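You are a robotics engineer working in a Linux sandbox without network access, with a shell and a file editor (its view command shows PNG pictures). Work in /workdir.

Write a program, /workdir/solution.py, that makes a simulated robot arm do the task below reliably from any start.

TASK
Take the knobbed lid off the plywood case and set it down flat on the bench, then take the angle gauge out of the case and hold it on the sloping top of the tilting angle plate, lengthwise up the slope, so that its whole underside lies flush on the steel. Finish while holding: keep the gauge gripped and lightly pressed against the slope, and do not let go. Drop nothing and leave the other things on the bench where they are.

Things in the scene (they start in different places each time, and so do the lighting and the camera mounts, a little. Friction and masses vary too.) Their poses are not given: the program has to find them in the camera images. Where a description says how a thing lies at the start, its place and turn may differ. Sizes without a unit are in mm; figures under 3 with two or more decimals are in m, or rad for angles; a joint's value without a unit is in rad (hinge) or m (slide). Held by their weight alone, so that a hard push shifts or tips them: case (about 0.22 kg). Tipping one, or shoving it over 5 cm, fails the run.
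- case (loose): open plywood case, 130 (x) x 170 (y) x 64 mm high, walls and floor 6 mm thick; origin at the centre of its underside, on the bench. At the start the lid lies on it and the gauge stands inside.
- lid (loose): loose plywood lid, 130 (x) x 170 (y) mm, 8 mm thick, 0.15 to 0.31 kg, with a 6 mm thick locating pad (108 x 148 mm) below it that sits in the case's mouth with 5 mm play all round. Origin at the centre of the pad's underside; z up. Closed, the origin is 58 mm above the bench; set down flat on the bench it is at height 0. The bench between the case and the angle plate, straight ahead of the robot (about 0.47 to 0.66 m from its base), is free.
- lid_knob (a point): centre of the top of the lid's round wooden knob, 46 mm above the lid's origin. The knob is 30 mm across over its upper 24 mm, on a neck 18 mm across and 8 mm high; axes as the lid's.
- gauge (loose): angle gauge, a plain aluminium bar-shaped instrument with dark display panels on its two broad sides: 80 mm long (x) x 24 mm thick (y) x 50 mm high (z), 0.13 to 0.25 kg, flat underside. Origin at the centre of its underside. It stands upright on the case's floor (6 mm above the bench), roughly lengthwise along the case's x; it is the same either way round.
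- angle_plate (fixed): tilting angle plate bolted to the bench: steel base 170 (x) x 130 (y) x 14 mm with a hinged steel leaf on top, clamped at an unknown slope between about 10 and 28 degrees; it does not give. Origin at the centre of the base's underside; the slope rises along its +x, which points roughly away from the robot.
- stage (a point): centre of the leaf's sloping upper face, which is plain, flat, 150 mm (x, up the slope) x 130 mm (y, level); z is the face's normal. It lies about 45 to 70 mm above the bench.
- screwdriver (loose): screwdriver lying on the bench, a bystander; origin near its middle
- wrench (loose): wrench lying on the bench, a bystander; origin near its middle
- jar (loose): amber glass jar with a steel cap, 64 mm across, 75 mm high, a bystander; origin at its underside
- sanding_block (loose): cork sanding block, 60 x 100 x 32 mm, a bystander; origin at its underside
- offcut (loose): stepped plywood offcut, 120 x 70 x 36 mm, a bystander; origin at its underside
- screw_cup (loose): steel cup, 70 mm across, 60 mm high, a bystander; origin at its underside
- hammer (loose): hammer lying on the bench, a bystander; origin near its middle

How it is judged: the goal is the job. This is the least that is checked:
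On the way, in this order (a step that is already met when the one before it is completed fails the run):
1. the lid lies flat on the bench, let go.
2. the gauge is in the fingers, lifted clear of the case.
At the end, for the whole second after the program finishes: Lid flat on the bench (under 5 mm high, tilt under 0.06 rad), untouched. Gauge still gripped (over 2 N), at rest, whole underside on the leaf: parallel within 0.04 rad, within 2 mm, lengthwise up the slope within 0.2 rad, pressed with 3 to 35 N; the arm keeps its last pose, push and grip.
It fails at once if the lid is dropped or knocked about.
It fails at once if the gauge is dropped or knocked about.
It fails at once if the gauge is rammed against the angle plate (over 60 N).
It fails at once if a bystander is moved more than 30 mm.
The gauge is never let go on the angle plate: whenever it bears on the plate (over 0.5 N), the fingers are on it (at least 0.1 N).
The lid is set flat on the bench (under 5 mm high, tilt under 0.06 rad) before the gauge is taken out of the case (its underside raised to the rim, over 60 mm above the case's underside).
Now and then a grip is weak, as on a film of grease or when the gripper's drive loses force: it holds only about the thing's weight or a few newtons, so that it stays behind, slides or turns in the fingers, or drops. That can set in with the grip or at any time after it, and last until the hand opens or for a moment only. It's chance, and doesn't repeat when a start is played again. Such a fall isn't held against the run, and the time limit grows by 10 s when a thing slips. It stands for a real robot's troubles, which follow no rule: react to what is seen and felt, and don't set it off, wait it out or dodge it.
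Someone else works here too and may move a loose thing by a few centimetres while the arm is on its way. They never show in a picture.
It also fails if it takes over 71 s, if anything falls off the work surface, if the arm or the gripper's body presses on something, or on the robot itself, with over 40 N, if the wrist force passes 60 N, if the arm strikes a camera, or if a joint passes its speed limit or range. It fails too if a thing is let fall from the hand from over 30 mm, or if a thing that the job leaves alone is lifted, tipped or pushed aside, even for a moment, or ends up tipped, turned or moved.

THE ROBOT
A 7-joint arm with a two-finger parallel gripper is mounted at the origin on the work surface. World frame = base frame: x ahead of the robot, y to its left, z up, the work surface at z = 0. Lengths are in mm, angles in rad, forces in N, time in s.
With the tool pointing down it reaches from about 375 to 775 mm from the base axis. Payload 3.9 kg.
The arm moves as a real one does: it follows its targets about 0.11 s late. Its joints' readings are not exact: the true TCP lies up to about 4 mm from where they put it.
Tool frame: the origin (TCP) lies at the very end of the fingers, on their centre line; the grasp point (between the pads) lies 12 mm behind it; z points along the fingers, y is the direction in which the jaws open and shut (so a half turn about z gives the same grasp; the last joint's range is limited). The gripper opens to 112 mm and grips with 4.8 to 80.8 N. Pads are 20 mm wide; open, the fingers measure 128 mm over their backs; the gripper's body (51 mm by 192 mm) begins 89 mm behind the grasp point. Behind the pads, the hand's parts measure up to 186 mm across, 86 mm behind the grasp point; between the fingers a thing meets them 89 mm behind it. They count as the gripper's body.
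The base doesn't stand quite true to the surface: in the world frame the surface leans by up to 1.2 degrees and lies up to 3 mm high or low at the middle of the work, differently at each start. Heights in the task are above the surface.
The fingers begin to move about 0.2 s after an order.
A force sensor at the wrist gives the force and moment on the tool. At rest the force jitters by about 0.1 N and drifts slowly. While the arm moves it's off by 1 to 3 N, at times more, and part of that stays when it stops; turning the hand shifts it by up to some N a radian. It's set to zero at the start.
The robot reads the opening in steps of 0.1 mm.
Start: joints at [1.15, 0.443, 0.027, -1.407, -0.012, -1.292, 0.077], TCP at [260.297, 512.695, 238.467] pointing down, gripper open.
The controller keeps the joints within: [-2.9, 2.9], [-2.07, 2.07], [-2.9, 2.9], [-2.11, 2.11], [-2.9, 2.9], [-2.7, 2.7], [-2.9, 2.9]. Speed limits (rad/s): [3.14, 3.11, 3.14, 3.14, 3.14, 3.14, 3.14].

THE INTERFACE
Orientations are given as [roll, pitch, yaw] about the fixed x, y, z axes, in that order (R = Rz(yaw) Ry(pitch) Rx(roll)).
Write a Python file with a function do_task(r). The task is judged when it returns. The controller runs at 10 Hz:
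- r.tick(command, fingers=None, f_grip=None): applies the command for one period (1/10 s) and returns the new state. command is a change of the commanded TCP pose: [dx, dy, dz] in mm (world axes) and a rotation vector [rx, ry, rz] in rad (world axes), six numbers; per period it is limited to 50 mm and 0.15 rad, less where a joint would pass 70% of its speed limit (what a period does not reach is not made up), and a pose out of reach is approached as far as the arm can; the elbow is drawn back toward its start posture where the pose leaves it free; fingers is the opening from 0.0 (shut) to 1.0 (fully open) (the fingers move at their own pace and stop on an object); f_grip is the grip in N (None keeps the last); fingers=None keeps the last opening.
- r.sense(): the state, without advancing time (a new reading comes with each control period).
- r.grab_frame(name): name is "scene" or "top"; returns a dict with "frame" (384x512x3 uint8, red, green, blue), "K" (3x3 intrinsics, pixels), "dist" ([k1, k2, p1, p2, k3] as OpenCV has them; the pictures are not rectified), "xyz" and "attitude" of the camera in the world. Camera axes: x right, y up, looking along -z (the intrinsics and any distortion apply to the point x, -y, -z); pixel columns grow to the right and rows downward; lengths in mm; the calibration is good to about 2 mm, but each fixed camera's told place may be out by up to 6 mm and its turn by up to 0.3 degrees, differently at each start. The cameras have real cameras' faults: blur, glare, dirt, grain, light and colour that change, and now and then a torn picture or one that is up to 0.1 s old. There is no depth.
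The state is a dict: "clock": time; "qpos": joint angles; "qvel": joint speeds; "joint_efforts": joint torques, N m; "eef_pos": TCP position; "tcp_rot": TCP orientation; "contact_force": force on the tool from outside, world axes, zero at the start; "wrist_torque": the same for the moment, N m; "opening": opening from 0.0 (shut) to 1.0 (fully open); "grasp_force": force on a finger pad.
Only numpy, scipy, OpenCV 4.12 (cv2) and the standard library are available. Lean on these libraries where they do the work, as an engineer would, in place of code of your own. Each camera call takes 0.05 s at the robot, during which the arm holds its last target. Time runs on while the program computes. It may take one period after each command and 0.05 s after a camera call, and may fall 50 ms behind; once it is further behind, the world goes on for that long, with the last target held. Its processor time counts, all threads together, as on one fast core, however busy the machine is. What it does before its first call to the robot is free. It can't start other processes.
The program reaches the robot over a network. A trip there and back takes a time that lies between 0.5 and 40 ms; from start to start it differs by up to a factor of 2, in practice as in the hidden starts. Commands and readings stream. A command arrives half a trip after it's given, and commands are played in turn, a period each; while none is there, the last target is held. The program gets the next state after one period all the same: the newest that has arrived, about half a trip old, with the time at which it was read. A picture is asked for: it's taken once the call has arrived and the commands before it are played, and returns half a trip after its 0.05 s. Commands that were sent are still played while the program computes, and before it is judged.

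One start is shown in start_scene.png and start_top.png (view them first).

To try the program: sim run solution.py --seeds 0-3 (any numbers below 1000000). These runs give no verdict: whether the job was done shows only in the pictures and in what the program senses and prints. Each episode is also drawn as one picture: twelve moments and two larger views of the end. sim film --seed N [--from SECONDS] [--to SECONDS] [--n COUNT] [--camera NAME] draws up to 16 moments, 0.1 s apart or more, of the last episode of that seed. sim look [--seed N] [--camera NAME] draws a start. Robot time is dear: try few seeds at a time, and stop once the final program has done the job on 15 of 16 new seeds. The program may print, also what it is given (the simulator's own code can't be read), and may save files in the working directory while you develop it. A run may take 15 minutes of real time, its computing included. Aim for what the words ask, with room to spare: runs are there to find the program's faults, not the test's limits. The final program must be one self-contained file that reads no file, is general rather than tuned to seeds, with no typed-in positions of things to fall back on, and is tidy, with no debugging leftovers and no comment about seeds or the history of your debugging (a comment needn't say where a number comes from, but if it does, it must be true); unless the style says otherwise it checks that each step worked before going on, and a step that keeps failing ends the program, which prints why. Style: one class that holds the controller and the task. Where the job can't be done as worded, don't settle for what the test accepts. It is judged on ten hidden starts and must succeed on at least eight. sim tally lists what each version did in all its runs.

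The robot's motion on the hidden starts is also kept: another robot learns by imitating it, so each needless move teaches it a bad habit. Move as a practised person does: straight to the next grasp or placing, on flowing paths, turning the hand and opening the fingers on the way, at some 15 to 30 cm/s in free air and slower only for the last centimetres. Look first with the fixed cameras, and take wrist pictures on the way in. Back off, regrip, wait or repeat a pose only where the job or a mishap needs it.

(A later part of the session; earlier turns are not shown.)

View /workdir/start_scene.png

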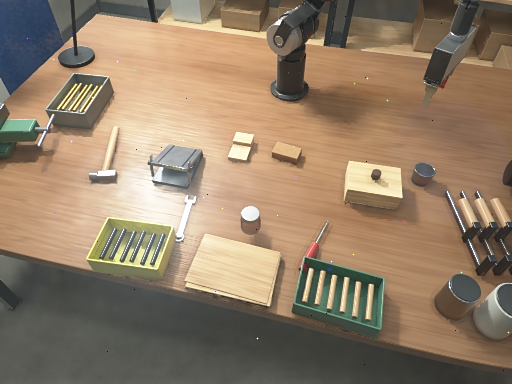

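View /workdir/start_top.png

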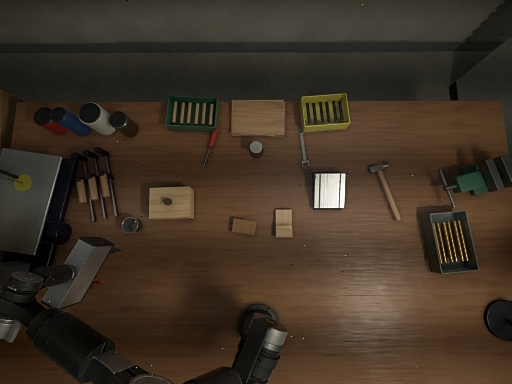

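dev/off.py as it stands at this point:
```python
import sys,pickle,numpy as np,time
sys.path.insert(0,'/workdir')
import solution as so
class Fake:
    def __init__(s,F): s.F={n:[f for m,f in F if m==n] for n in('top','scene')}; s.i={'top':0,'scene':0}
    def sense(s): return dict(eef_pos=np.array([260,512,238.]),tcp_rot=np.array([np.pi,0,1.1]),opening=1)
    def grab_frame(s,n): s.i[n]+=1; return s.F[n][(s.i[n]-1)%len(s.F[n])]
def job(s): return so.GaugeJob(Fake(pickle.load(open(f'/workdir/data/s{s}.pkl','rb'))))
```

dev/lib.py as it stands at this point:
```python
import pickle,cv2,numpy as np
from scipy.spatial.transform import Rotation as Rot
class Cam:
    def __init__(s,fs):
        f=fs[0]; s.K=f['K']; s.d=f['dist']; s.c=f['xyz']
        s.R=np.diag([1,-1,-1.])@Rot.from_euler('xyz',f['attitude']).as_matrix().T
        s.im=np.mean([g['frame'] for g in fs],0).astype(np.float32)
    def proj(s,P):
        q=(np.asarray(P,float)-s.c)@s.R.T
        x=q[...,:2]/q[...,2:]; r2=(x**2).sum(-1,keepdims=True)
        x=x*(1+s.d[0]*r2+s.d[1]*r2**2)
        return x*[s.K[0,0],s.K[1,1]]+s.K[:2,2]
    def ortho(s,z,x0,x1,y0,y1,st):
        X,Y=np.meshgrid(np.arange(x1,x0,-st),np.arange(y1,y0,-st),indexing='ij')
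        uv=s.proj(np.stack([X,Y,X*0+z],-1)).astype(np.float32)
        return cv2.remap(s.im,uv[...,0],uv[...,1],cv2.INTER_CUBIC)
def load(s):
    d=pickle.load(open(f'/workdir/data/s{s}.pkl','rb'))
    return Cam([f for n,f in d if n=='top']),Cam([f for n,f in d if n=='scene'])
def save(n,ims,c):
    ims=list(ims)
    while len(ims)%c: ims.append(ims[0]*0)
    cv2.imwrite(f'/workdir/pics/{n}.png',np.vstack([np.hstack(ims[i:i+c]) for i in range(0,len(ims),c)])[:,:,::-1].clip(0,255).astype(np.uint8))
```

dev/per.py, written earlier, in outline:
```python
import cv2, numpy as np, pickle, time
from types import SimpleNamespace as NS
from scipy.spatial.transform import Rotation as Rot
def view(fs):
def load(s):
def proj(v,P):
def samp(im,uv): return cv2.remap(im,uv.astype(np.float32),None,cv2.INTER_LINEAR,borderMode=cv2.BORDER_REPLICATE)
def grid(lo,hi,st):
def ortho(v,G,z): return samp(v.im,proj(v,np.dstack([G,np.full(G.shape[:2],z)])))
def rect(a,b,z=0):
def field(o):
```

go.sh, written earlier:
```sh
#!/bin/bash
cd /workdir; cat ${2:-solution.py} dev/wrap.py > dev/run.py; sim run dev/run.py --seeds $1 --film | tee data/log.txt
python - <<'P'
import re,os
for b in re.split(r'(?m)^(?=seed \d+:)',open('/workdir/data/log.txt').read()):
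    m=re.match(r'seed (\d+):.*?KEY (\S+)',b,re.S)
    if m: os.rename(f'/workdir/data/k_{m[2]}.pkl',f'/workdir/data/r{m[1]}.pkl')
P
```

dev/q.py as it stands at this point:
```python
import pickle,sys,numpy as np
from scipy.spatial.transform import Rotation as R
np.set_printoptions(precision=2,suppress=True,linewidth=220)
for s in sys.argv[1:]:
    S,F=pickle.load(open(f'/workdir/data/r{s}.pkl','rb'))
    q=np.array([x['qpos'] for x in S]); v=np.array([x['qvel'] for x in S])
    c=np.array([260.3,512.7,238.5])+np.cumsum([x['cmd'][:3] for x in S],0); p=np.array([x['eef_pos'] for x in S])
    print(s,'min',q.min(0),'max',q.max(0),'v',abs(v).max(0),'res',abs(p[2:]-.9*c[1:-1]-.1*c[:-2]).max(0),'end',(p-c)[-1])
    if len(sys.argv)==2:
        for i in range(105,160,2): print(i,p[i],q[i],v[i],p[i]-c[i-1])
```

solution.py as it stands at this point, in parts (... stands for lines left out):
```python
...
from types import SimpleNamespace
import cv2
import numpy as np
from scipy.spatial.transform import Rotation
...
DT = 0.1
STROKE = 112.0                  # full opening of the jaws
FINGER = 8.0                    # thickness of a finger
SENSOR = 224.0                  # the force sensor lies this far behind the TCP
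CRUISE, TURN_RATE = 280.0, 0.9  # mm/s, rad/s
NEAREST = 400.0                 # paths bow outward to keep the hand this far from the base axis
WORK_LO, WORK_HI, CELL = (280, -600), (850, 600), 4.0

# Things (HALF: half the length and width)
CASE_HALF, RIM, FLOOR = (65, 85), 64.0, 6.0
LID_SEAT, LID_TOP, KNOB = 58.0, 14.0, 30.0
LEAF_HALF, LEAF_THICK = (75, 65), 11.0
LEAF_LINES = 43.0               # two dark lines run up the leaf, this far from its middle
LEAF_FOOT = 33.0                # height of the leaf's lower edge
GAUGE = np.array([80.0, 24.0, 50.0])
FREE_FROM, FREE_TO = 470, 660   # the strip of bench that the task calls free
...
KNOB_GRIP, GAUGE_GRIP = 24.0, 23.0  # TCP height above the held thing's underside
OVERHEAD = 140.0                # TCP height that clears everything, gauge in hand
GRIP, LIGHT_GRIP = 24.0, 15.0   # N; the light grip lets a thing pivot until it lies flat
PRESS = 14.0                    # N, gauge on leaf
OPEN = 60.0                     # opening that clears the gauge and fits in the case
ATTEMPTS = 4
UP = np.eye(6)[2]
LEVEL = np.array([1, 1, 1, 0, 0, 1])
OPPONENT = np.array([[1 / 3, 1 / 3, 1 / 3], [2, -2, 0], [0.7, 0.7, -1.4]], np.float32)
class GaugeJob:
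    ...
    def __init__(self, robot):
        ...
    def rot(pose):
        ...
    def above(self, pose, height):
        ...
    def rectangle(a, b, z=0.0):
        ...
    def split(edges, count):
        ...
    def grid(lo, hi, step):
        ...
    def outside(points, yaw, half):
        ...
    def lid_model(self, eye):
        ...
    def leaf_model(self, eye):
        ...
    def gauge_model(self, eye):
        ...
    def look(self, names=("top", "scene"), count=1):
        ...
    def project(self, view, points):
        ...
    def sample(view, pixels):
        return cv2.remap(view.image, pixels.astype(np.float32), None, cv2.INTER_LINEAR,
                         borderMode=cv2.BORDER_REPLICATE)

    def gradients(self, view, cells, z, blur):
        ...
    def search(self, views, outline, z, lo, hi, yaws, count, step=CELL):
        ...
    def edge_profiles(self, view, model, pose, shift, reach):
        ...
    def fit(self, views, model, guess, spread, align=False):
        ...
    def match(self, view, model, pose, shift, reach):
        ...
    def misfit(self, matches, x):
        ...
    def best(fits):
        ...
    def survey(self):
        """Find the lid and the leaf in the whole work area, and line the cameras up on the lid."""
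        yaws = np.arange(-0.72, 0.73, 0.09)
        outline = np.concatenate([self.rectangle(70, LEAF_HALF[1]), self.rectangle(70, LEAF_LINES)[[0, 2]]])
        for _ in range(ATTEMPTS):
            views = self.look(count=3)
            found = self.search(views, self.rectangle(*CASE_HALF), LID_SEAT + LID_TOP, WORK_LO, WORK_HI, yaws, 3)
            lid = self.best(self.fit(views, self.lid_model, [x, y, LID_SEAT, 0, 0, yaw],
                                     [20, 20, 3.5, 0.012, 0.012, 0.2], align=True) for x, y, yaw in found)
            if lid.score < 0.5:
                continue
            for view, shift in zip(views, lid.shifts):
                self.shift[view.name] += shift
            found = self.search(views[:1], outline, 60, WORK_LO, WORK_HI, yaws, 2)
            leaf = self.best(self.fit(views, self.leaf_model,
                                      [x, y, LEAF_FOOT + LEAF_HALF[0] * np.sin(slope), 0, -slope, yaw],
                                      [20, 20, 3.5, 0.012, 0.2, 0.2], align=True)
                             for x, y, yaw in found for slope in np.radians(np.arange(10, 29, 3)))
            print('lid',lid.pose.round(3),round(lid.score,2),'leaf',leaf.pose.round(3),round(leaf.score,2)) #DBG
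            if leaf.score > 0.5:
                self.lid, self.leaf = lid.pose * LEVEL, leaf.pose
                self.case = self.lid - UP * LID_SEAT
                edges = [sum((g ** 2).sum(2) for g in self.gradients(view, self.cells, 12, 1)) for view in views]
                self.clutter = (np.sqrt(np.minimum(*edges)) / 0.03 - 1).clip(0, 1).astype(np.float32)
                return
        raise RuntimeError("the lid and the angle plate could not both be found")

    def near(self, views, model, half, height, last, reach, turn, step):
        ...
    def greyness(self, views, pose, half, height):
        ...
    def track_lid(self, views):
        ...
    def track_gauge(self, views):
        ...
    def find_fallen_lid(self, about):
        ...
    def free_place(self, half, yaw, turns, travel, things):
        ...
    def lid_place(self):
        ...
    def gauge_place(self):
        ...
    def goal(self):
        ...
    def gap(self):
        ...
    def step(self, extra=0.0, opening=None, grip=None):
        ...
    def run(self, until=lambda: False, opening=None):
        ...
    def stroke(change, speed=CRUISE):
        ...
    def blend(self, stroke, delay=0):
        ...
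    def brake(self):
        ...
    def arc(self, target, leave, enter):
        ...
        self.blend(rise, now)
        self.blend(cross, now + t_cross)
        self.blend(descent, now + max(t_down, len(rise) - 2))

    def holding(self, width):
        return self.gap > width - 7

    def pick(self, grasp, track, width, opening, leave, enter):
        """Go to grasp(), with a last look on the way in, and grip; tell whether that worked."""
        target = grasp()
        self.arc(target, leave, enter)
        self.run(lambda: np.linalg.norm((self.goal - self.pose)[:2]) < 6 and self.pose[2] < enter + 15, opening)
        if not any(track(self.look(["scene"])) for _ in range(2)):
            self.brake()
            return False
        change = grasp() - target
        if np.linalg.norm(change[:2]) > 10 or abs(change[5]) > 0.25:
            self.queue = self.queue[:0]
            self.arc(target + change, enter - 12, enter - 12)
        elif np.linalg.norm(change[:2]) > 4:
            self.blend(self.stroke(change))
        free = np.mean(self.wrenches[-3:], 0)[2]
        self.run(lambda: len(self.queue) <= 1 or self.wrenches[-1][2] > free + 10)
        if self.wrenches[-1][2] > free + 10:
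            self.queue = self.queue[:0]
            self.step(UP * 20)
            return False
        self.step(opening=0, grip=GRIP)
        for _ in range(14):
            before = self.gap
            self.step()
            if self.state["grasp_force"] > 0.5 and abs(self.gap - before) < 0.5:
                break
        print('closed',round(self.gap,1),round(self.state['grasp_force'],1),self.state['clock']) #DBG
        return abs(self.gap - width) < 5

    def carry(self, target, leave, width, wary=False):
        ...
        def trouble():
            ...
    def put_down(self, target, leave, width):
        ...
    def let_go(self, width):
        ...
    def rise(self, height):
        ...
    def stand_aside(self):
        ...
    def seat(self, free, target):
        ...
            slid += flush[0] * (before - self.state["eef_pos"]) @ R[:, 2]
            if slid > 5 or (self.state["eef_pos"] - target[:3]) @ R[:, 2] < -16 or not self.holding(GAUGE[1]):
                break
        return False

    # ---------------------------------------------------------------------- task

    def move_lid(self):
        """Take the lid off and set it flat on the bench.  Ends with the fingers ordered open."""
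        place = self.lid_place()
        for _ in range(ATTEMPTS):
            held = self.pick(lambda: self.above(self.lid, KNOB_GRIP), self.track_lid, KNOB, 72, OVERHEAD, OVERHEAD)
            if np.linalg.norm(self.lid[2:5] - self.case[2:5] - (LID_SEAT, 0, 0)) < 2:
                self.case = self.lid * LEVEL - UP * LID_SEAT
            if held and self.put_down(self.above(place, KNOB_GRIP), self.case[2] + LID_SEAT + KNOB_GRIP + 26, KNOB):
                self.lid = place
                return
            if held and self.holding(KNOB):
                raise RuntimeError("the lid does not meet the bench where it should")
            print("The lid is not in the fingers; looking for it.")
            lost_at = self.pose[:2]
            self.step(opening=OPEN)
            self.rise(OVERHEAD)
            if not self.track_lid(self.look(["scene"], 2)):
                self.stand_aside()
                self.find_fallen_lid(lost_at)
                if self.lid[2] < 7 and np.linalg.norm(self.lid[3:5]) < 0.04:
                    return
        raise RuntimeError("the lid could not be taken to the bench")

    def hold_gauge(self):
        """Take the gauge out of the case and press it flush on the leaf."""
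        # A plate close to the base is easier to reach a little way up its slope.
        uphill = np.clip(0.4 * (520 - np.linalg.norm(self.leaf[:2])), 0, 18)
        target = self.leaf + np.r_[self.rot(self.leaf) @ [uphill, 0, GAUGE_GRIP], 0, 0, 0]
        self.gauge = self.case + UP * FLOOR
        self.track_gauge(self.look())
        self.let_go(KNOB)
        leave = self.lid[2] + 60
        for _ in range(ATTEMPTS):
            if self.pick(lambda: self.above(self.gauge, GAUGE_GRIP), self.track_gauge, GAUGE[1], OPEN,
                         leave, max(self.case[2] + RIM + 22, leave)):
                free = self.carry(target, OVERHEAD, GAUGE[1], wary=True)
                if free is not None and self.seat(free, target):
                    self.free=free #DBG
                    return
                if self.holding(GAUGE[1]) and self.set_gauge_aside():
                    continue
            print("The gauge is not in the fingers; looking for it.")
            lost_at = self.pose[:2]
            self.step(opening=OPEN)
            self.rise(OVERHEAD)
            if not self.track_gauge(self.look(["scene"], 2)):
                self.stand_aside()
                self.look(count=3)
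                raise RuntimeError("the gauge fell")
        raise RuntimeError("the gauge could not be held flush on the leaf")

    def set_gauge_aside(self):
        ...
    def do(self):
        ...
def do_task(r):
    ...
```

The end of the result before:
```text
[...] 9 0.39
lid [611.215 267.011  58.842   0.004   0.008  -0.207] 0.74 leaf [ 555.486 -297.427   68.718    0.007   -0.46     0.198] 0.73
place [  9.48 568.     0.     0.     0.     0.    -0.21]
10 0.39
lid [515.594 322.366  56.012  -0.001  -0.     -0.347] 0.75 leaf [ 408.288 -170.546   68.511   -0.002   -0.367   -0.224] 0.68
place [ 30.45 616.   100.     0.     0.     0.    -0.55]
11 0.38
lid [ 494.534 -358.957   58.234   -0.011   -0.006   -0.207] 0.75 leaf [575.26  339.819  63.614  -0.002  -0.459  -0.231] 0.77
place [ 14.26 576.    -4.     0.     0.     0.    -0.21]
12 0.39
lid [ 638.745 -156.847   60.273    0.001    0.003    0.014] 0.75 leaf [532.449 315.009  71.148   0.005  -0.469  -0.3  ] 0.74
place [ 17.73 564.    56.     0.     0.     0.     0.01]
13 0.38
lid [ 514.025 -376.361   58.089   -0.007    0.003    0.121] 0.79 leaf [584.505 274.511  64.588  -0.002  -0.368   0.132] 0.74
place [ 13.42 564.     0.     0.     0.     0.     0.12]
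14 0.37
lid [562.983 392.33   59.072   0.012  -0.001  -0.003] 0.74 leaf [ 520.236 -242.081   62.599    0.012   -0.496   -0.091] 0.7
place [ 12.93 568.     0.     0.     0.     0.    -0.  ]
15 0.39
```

```bash
cd /workdir; cat > dev/ed.py <<'E'
class Ed:
    def __init__(s): s.s=open('/workdir/solution.py').read()
    def rep(s,a,b):
        assert a in s.s,a
        s.s=s.s.replace(a,b)
    def between(s,a,b,new):
        i=s.s.index(a); j=s.s.index(b,i); s.s=s.s[:i]+new+s.s[j:]
    def save(s): open('/workdir/solution.py','w').write(s.s)
E
cd dev; python - <<'E'
from ed import Ed
e=Ed()
e.rep('''.astype(np.float32)
                return
''','''.astype(np.float32)
                self.clutter[self.outside(self.cells - self.case[:2], self.case[5], CASE_HALF) < 12] = 0
                return
''')
e.rep('''        place = self.lid_place()
        for _ in range(ATTEMPTS):
            held = self.pick(lambda: self.above(self.lid, KNOB_GRIP), self.track_lid, KNOB, 72, OVERHEAD, OVERHEAD)
            if np.linalg.norm(self.lid[2:5] - self.case[2:5] - (LID_SEAT, 0, 0)) < 2:
                self.case = self.lid * LEVEL - UP * LID_SEAT
''','''        for _ in range(ATTEMPTS):
            held = self.pick(self.lid_grasp, self.track_lid, KNOB, OVERHEAD, OVERHEAD)
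            if abs(self.lid[2] - LID_SEAT - self.case[2]) < 5:  # still closed, so it shows where the case is now
                self.case[[0, 1, 5]] = self.lid[[0, 1, 5]]
            place = self.lid_place()
''')
e.rep('''    def move_lid(self):''','''    def lid_grasp(self):
        return self.above(self.lid, KNOB_GRIP), OPEN + 12

    def gauge_grasp(self):
        """Pose and opening; the opening is narrowed when the gauge stands near a wall of the case."""
        across = (self.gauge - self.case)[:3] @ self.rot(self.case)[:, 1]
        room = abs(CASE_HALF[1] - abs(across)) - WALL - FINGER - 8
        return self.above(self.gauge, GAUGE_GRIP), np.clip(2 * room, 40, OPEN)

    def move_lid(self):''')
e.rep("CASE_HALF, RIM, FLOOR = (65, 85), 64.0, 6.0","CASE_HALF, RIM, WALL = (65, 85), 64.0, 6.0"); e.rep("UP * FLOOR","UP * WALL")
e.rep('''            if self.pick(lambda: self.above(self.gauge, GAUGE_GRIP), self.track_gauge, GAUGE[1], OPEN,
                         leave, max(self.case[2] + RIM + 22, leave)):''','''            if self.pick(self.gauge_grasp, self.track_gauge, GAUGE[1], leave, self.case[2] + RIM + 22):''')
e.rep("track, width, opening, leave, enter)","track, width, leave, enter)")
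e.rep("        target = grasp()\n","        target, opening = grasp()\n")
e.rep("        change = grasp() - target\n","        latest, opening = grasp()\n        change = latest - target\n")
e.rep("self.arc(target + change, enter","self.arc(latest, enter")
e.rep("self.wrenches[-1][2] > free + 10)\n","self.wrenches[-1][2] > free + 10, opening)\n")
e.save()
from off import *
from lib import save
import cv2
np.set_printoptions(precision=3,suppress=True,linewidth=200)
ims=[]
for s in range(4,16):
    S,F=pickle.load(open(f'/workdir/data/r{s}.pkl','rb'))
    j=so.GaugeJob(Fake([(n,f) for n,k,f in F[:4]])); j.survey(); pl=j.lid_place()
    t=j.look(['top'])[0]; im=F[0][2]['frame'].copy()
    cv2.polylines(im,[j.project(t,j.rectangle(65,85)[:,0]@j.rot(pl).T+pl[:3]).round().astype(np.int32)],True,(0,255,0)); ims.append(cv2.resize(im[130:250,170:350],None,fx=2.5,fy=2.5))
    k=F[6][1]; from scipy.spatial.transform import Rotation as R
    p=np.r_[S[k-1]['eef_pos'][:2],0,0,0,S[k-1]['tcp_rot'][2]]
    for i in (6,7):
        j.r=Fake([(F[i][0],F[i][2])]); v=j.look(['scene'])
        f=j.fit(v,j.lid_model,p,[10,10,3,.1,.1,.1],align=True); print('   CHK',s,f.pose-p,round(f.score,2))
save('e',ims,4)
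E
cd ..; INJ="k=='gauge' and abs(p[1]-p0[1])>130" dev/go.sh 20-22 | grep -v -e KEY -e printed
```

View /workdir/pics/e.png

```text
lid [603.472 279.962  61.448  -0.005   0.012  -0.242] 0.75 leaf [ 560.762 -284.223   64.415   -0.005   -0.325   -0.201] 0.85
place [ 13.54 568.     0.     0.     0.     0.    -0.24]
   CHK 4 [-4.556 -2.81   0.987 -0.023  0.077 -0.015] 0.54
   CHK 4 [-2.669 -3.325  0.606 -0.019  0.026  0.004] 0.67
lid [ 501.861 -187.386   58.415    0.001    0.003    0.053] 0.69 leaf [514.958 355.705  72.847   0.007  -0.476  -0.279] 0.8
place [ 13.59 572.    32.     0.     0.     0.     0.05]
   CHK 5 [ 0.41  -3.572  0.958  0.011  0.022  0.002] 0.73
   CHK 5 [ 0.553 -3.706  0.938  0.011  0.025  0.001] 0.74
lid [ 538.637 -353.638   57.63    -0.007    0.011   -0.36 ] 0.77 leaf [486.415 342.662  63.259   0.002  -0.238  -0.208] 0.82
place [ 18.26 560.   -24.     0.     0.     0.    -0.36]
   CHK 6 [ 0.398 -0.958  0.365 -0.007  0.004  0.01 ] 0.6
   CHK 6 [-0.4   -0.51   0.335 -0.006  0.024  0.002] 0.8
lid [535.023 168.316  61.792   0.008   0.     -0.347] 0.78 leaf [ 481.166 -198.793   50.359    0.004   -0.234   -0.105] 0.74
place [ 52.57 620.   -52.     0.     0.     0.     0.85]
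   CHK 7 [-0.317 -0.581  0.25  -0.02   0.009 -0.008] 0.47
   CHK 7 [-0.598 -0.815  0.561 -0.012  0.013 -0.012] 0.73
lid [501.122 178.222  57.237  -0.001   0.008  -0.062] 0.73 leaf [ 552.01  -174.763   65.108   -0.001   -0.361   -0.159] 0.82
place [ 95.43 548.     8.     0.     0.     0.    -1.46]
   CHK 8 [-1.858 -4.125  0.367 -0.012  0.018  0.007] 0.65
   CHK 8 [-2.623 -4.221  0.191 -0.015  0.024  0.005] 0.71
lid [ 495.617 -328.904   60.029   -0.007    0.008   -0.205] 0.75 leaf [538.732 171.67   53.877   0.002  -0.226   0.179] 0.84
place [ 21.09 572.   -64.     0.     0.     0.    -0.21]
   CHK 9 [-0.028  2.848 -0.057 -0.031  0.057 -0.009] 0.67
   CHK 9 [ 1.944  2.606  0.234 -0.02   0.026  0.007] 0.76
lid [611.211 267.     58.821   0.004   0.008  -0.207] 0.74 leaf [ 555.47  -297.043   68.798    0.008   -0.46     0.197] 0.73
place [  9.53 568.     0.     0.     0.     0.    -0.21]
   CHK 10 [ 0.819  5.436  0.409  0.003  0.063 -0.004] 0.72
   CHK 10 [ 1.936  5.104  0.252  0.003  0.028 -0.002] 0.79
lid [515.657 322.356  56.144  -0.      0.     -0.347] 0.74 leaf [ 408.422 -170.613   68.767   -0.002   -0.367   -0.225] 0.67
place [ 29.95 612.   100.     0.     0.     0.    -0.35]
   CHK 11 [-1.2   -4.011  0.646 -0.007  0.008 -0.002] 0.68
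   CHK 11 [-1.359 -4.264  0.368 -0.012  0.001  0.002] 0.78
lid [ 494.538 -358.954   58.243   -0.011   -0.006   -0.207] 0.75 leaf [575.907 339.638  63.86   -0.     -0.459  -0.232] 0.77
place [ 14.32 576.    -4.     0.     0.     0.    -0.21]
   CHK 12 [ 4.031  0.096 -0.516 -0.018  0.01   0.001] 0.67
   CHK 12 [ 4.695  0.1   -0.253 -0.018  0.003  0.004] 0.76
lid [ 638.723 -156.849   60.214    0.001    0.003    0.014] 0.75 leaf [532.66  315.303  71.085   0.005  -0.469  -0.3  ] 0.74
place [ 17.41 564.    52.     0.     0.     0.     0.01]
   CHK 13 [-0.584  1.344  0.082  0.003  0.018 -0.003] 0.81
   CHK 13 [-0.214  1.323  0.28  -0.     0.02  -0.002] 0.81
lid [ 513.903 -376.81    57.915   -0.007    0.003    0.12 ] 0.79 leaf [586.489 276.743  58.217  -0.004  -0.289   0.147] 0.72
place [ 13.23 564.     0.     0.     0.     0.     0.12]
   CHK 14 [ 3.13   2.519  0.582 -0.004  0.024 -0.01 ] 0.69
   CHK 14 [ 3.23   2.535  0.766 -0.008  0.024 -0.002] 0.7
lid [562.992 392.324  59.075   0.012  -0.001  -0.003] 0.74 leaf [ 520.197 -242.098   62.571    0.012   -0.496   -0.091] 0.7
place [ 12.87 568.     0.     0.     0.     0.    -0.  ]
   CHK 15 [ 2.344  3.007 -0.835  0.018 -0.004 -0.007] 0.69
   CHK 15 [ 1.855  2.935 -0.927  0.022 -0.001 -0.007] 0.8
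seed 20: stopped at 19.27 s: the force at the wrist passed 60 N (19.27 s, 0.3 s of it while the program computed)
  peaks (forces smoothed over 0.04 s; joint_speed as a share of its limit): {'wrist_N': 70.28, 'joint_speed': 0.22}
    lid [ 508.542 -421.91    60.688   -0.017   -0.006   -0.263] 0.78 leaf [495.347 290.646  56.556  -0.006  -0.315   0.295] 0.78
    track lid [ 0.13  0.81  0.02 -0.   -0.   -0.01] 0.76
    closed 29.5 24.0 5.7583
    place [ 12.98 564.     0.     0.     0.     0.    -0.27]
    touch -5.4 1.0 7.2 10.5583
    track gauge [-5.31 11.72 -0.09 -0.    0.   -0.13] [1.07 1.01 0.37 0.64]
    track gauge [ 0.91 -0.27 -0.01 -0.   -0.    0.01] [0.97 0.92 0.76 0.75]
    closed 23.8 24.0 14.3167
    INJECT gauge [ 500. -259.  155.] 16.0167
    LOST 24.098483496877787 [495.9 -60.3 152.   -0.   -0.2  -0.1] 16.6167
    The gauge sits badly in the fingers; setting it down to grip it anew.
    place [  16.16  492.   -184.      0.      0.      0.     -0.04]
    LOST 12.183122212310437 [495.6 -46.4 152.   -0.   -0.2  -0. ] 16.7167
    The gauge is not in the fingers; looking for it.
    track gauge [39.06 46.06 -0.01  0.    0.    0.2 ] [0.32 0.59 0.7  0.52]
    track gauge [-2.44  2.6   0.    0.    0.   -0.07] [0.72 0.61 0.2  0.48]
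seed 21: ran (18.22 s, 0.29 s of it while the program computed)
  peaks (forces smoothed over 0.04 s; joint_speed as a share of its limit): {'wrist_N': 25.58, 'joint_speed': 0.22}
    lid [491.569 313.184  60.499   0.002   0.008  -0.203] 0.78 leaf [ 567.54  -244.795   66.677   -0.001   -0.384   -0.23 ] 0.67
    track lid [ 0.39 -0.18  0.01 -0.    0.    0.  ] 0.75
    closed 29.5 24.0 3.75
    place [ 10.97 564.     0.     0.     0.     0.    -0.2 ]
    touch 0.6 1.0 12.2 7.55
    track gauge [ 9.61  4.77 -0.   -0.    0.   -0.08] [1.01 0.95 0.8  0.99]
    track gauge [-0.09  2.6   0.01 -0.    0.    0.04] [0.87 0.83 0.56 0.73]
    closed 24.0 23.8 10.9
    INJECT gauge [517. 173. 154.] 12.6
    LOST 24.232363960749332 [535.9 -15.9 152.   -0.   -0.2  -0.3] 13.2
    The gauge sits badly in the fingers; setting it down to grip it anew.
    place [  27.79  372.   -236.      0.      0.      0.     -0.25]
    LOST 12.31700267618198 [537.2 -29.3 152.   -0.   -0.2  -0.2] 13.3
    The gauge is not in the fingers; looking for it.
    track gauge [-29.33  63.96   0.    -0.    -0.     0.05] [0.18 0.46 0.52 0.32]
    Stopped: the gauge fell.
seed 22: ran (20.13 s, 0.29 s of it while the program computed)
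  peaks (forces smoothed over 0.04 s; joint_speed as a share of its limit): {'wrist_N': 17.28, 'joint_speed': 0.21}
    lid [ 550.817 -318.303   58.86    -0.007    0.006   -0.108] 0.74 leaf [495.752 282.93   62.02   -0.     -0.35    0.201] 0.76
    track lid [ 0.1   0.3   0.02 -0.    0.   -0.  ] 0.66
    closed 29.5 24.0 5.4583
    place [ 10.59 564.     0.     0.     0.     0.    -0.11]
    touch -4.5 1.0 12.9 9.7583
    track gauge [-3.28 15.66  0.02 -0.    0.   -0.12] [0.4  1.08 0.87 0.42]
    track gauge [ 0.52 -1.67  0.    0.    0.    0.01] [0.95 0.9  0.46 0.8 ]
    closed 23.8 24.0 13.1167
    INJECT gauge [ 532. -152.  155.] 14.8167
    LOST 24.098483496877787 [512.2  45.1 152.   -0.   -0.2   0. ] 15.4167
    The gauge sits badly in the fingers; setting it down to grip it anew.
    place [ 26.07 428.   104.     0.     0.     0.     0.04]
    LOST 12.183122212310437 [510.7  59.  152.   -0.   -0.2   0. ] 15.5167
    The gauge is not in the fingers; looking for it.
    track gauge [29.02 50.27 -0.    0.    0.    0.12] [0.19 0.38 0.34 0.43]
    Stopped: the gauge fell.
seed 20 drawn, picture: /workdir/pics/film_40_20.png
seed 21 drawn, picture: /workdir/pics/film_40_21.png
seed 22 drawn, picture: /workdir/pics/film_40_22.png
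3 run
```

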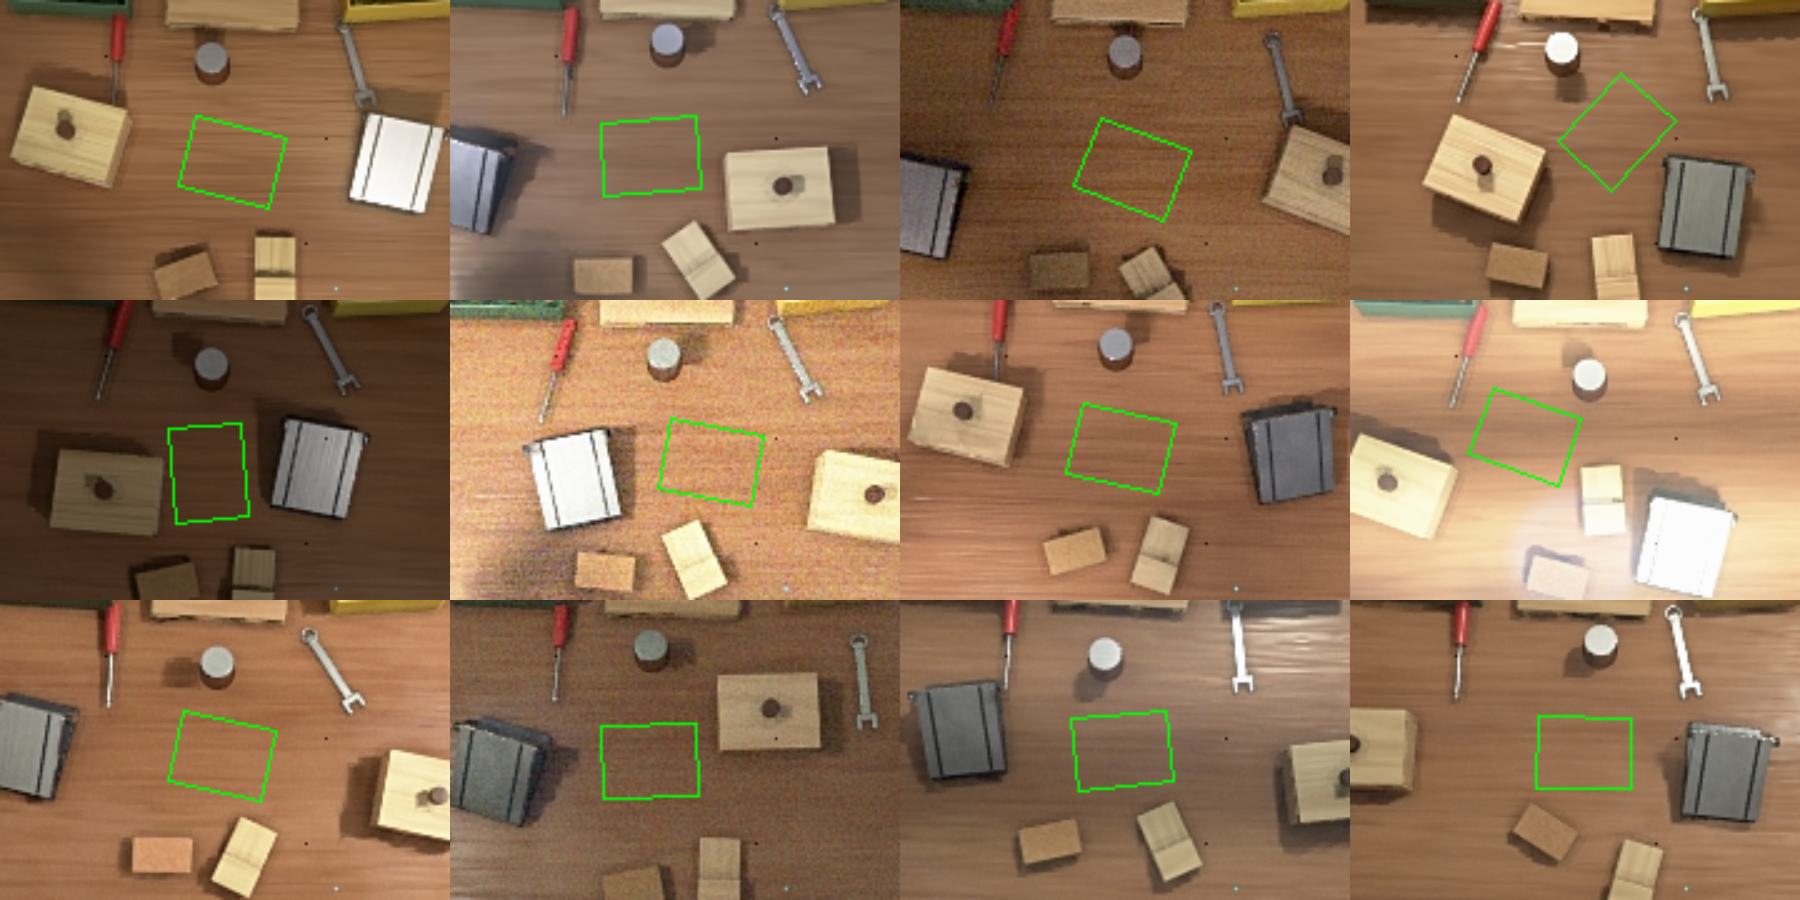

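```bash
cd /workdir/dev; python - <<'E'
from per import *
from lib import save
ims=[]
for s in (20,21,22):
    S,F=pickle.load(open(f'/workdir/data/r{s}.pkl','rb'))
    for n in ('top','scene'):
        fs=[f for m,k,f in F if m==n][-3:] if s>20 else [f for m,k,f in F if m==n][-1:]
        v=view(fs); p=proj(v,np.array([520,[-150,50,-30][s-20],10.]))
        ims.append(cv2.resize(cv2.getRectSubPix(v.rgb,(150,90),tuple(p)),None,fx=6,fy=6,interpolation=cv2.INTER_CUBIC))
save('e',ims,2)
E
```

View /workdir/pics/e.png

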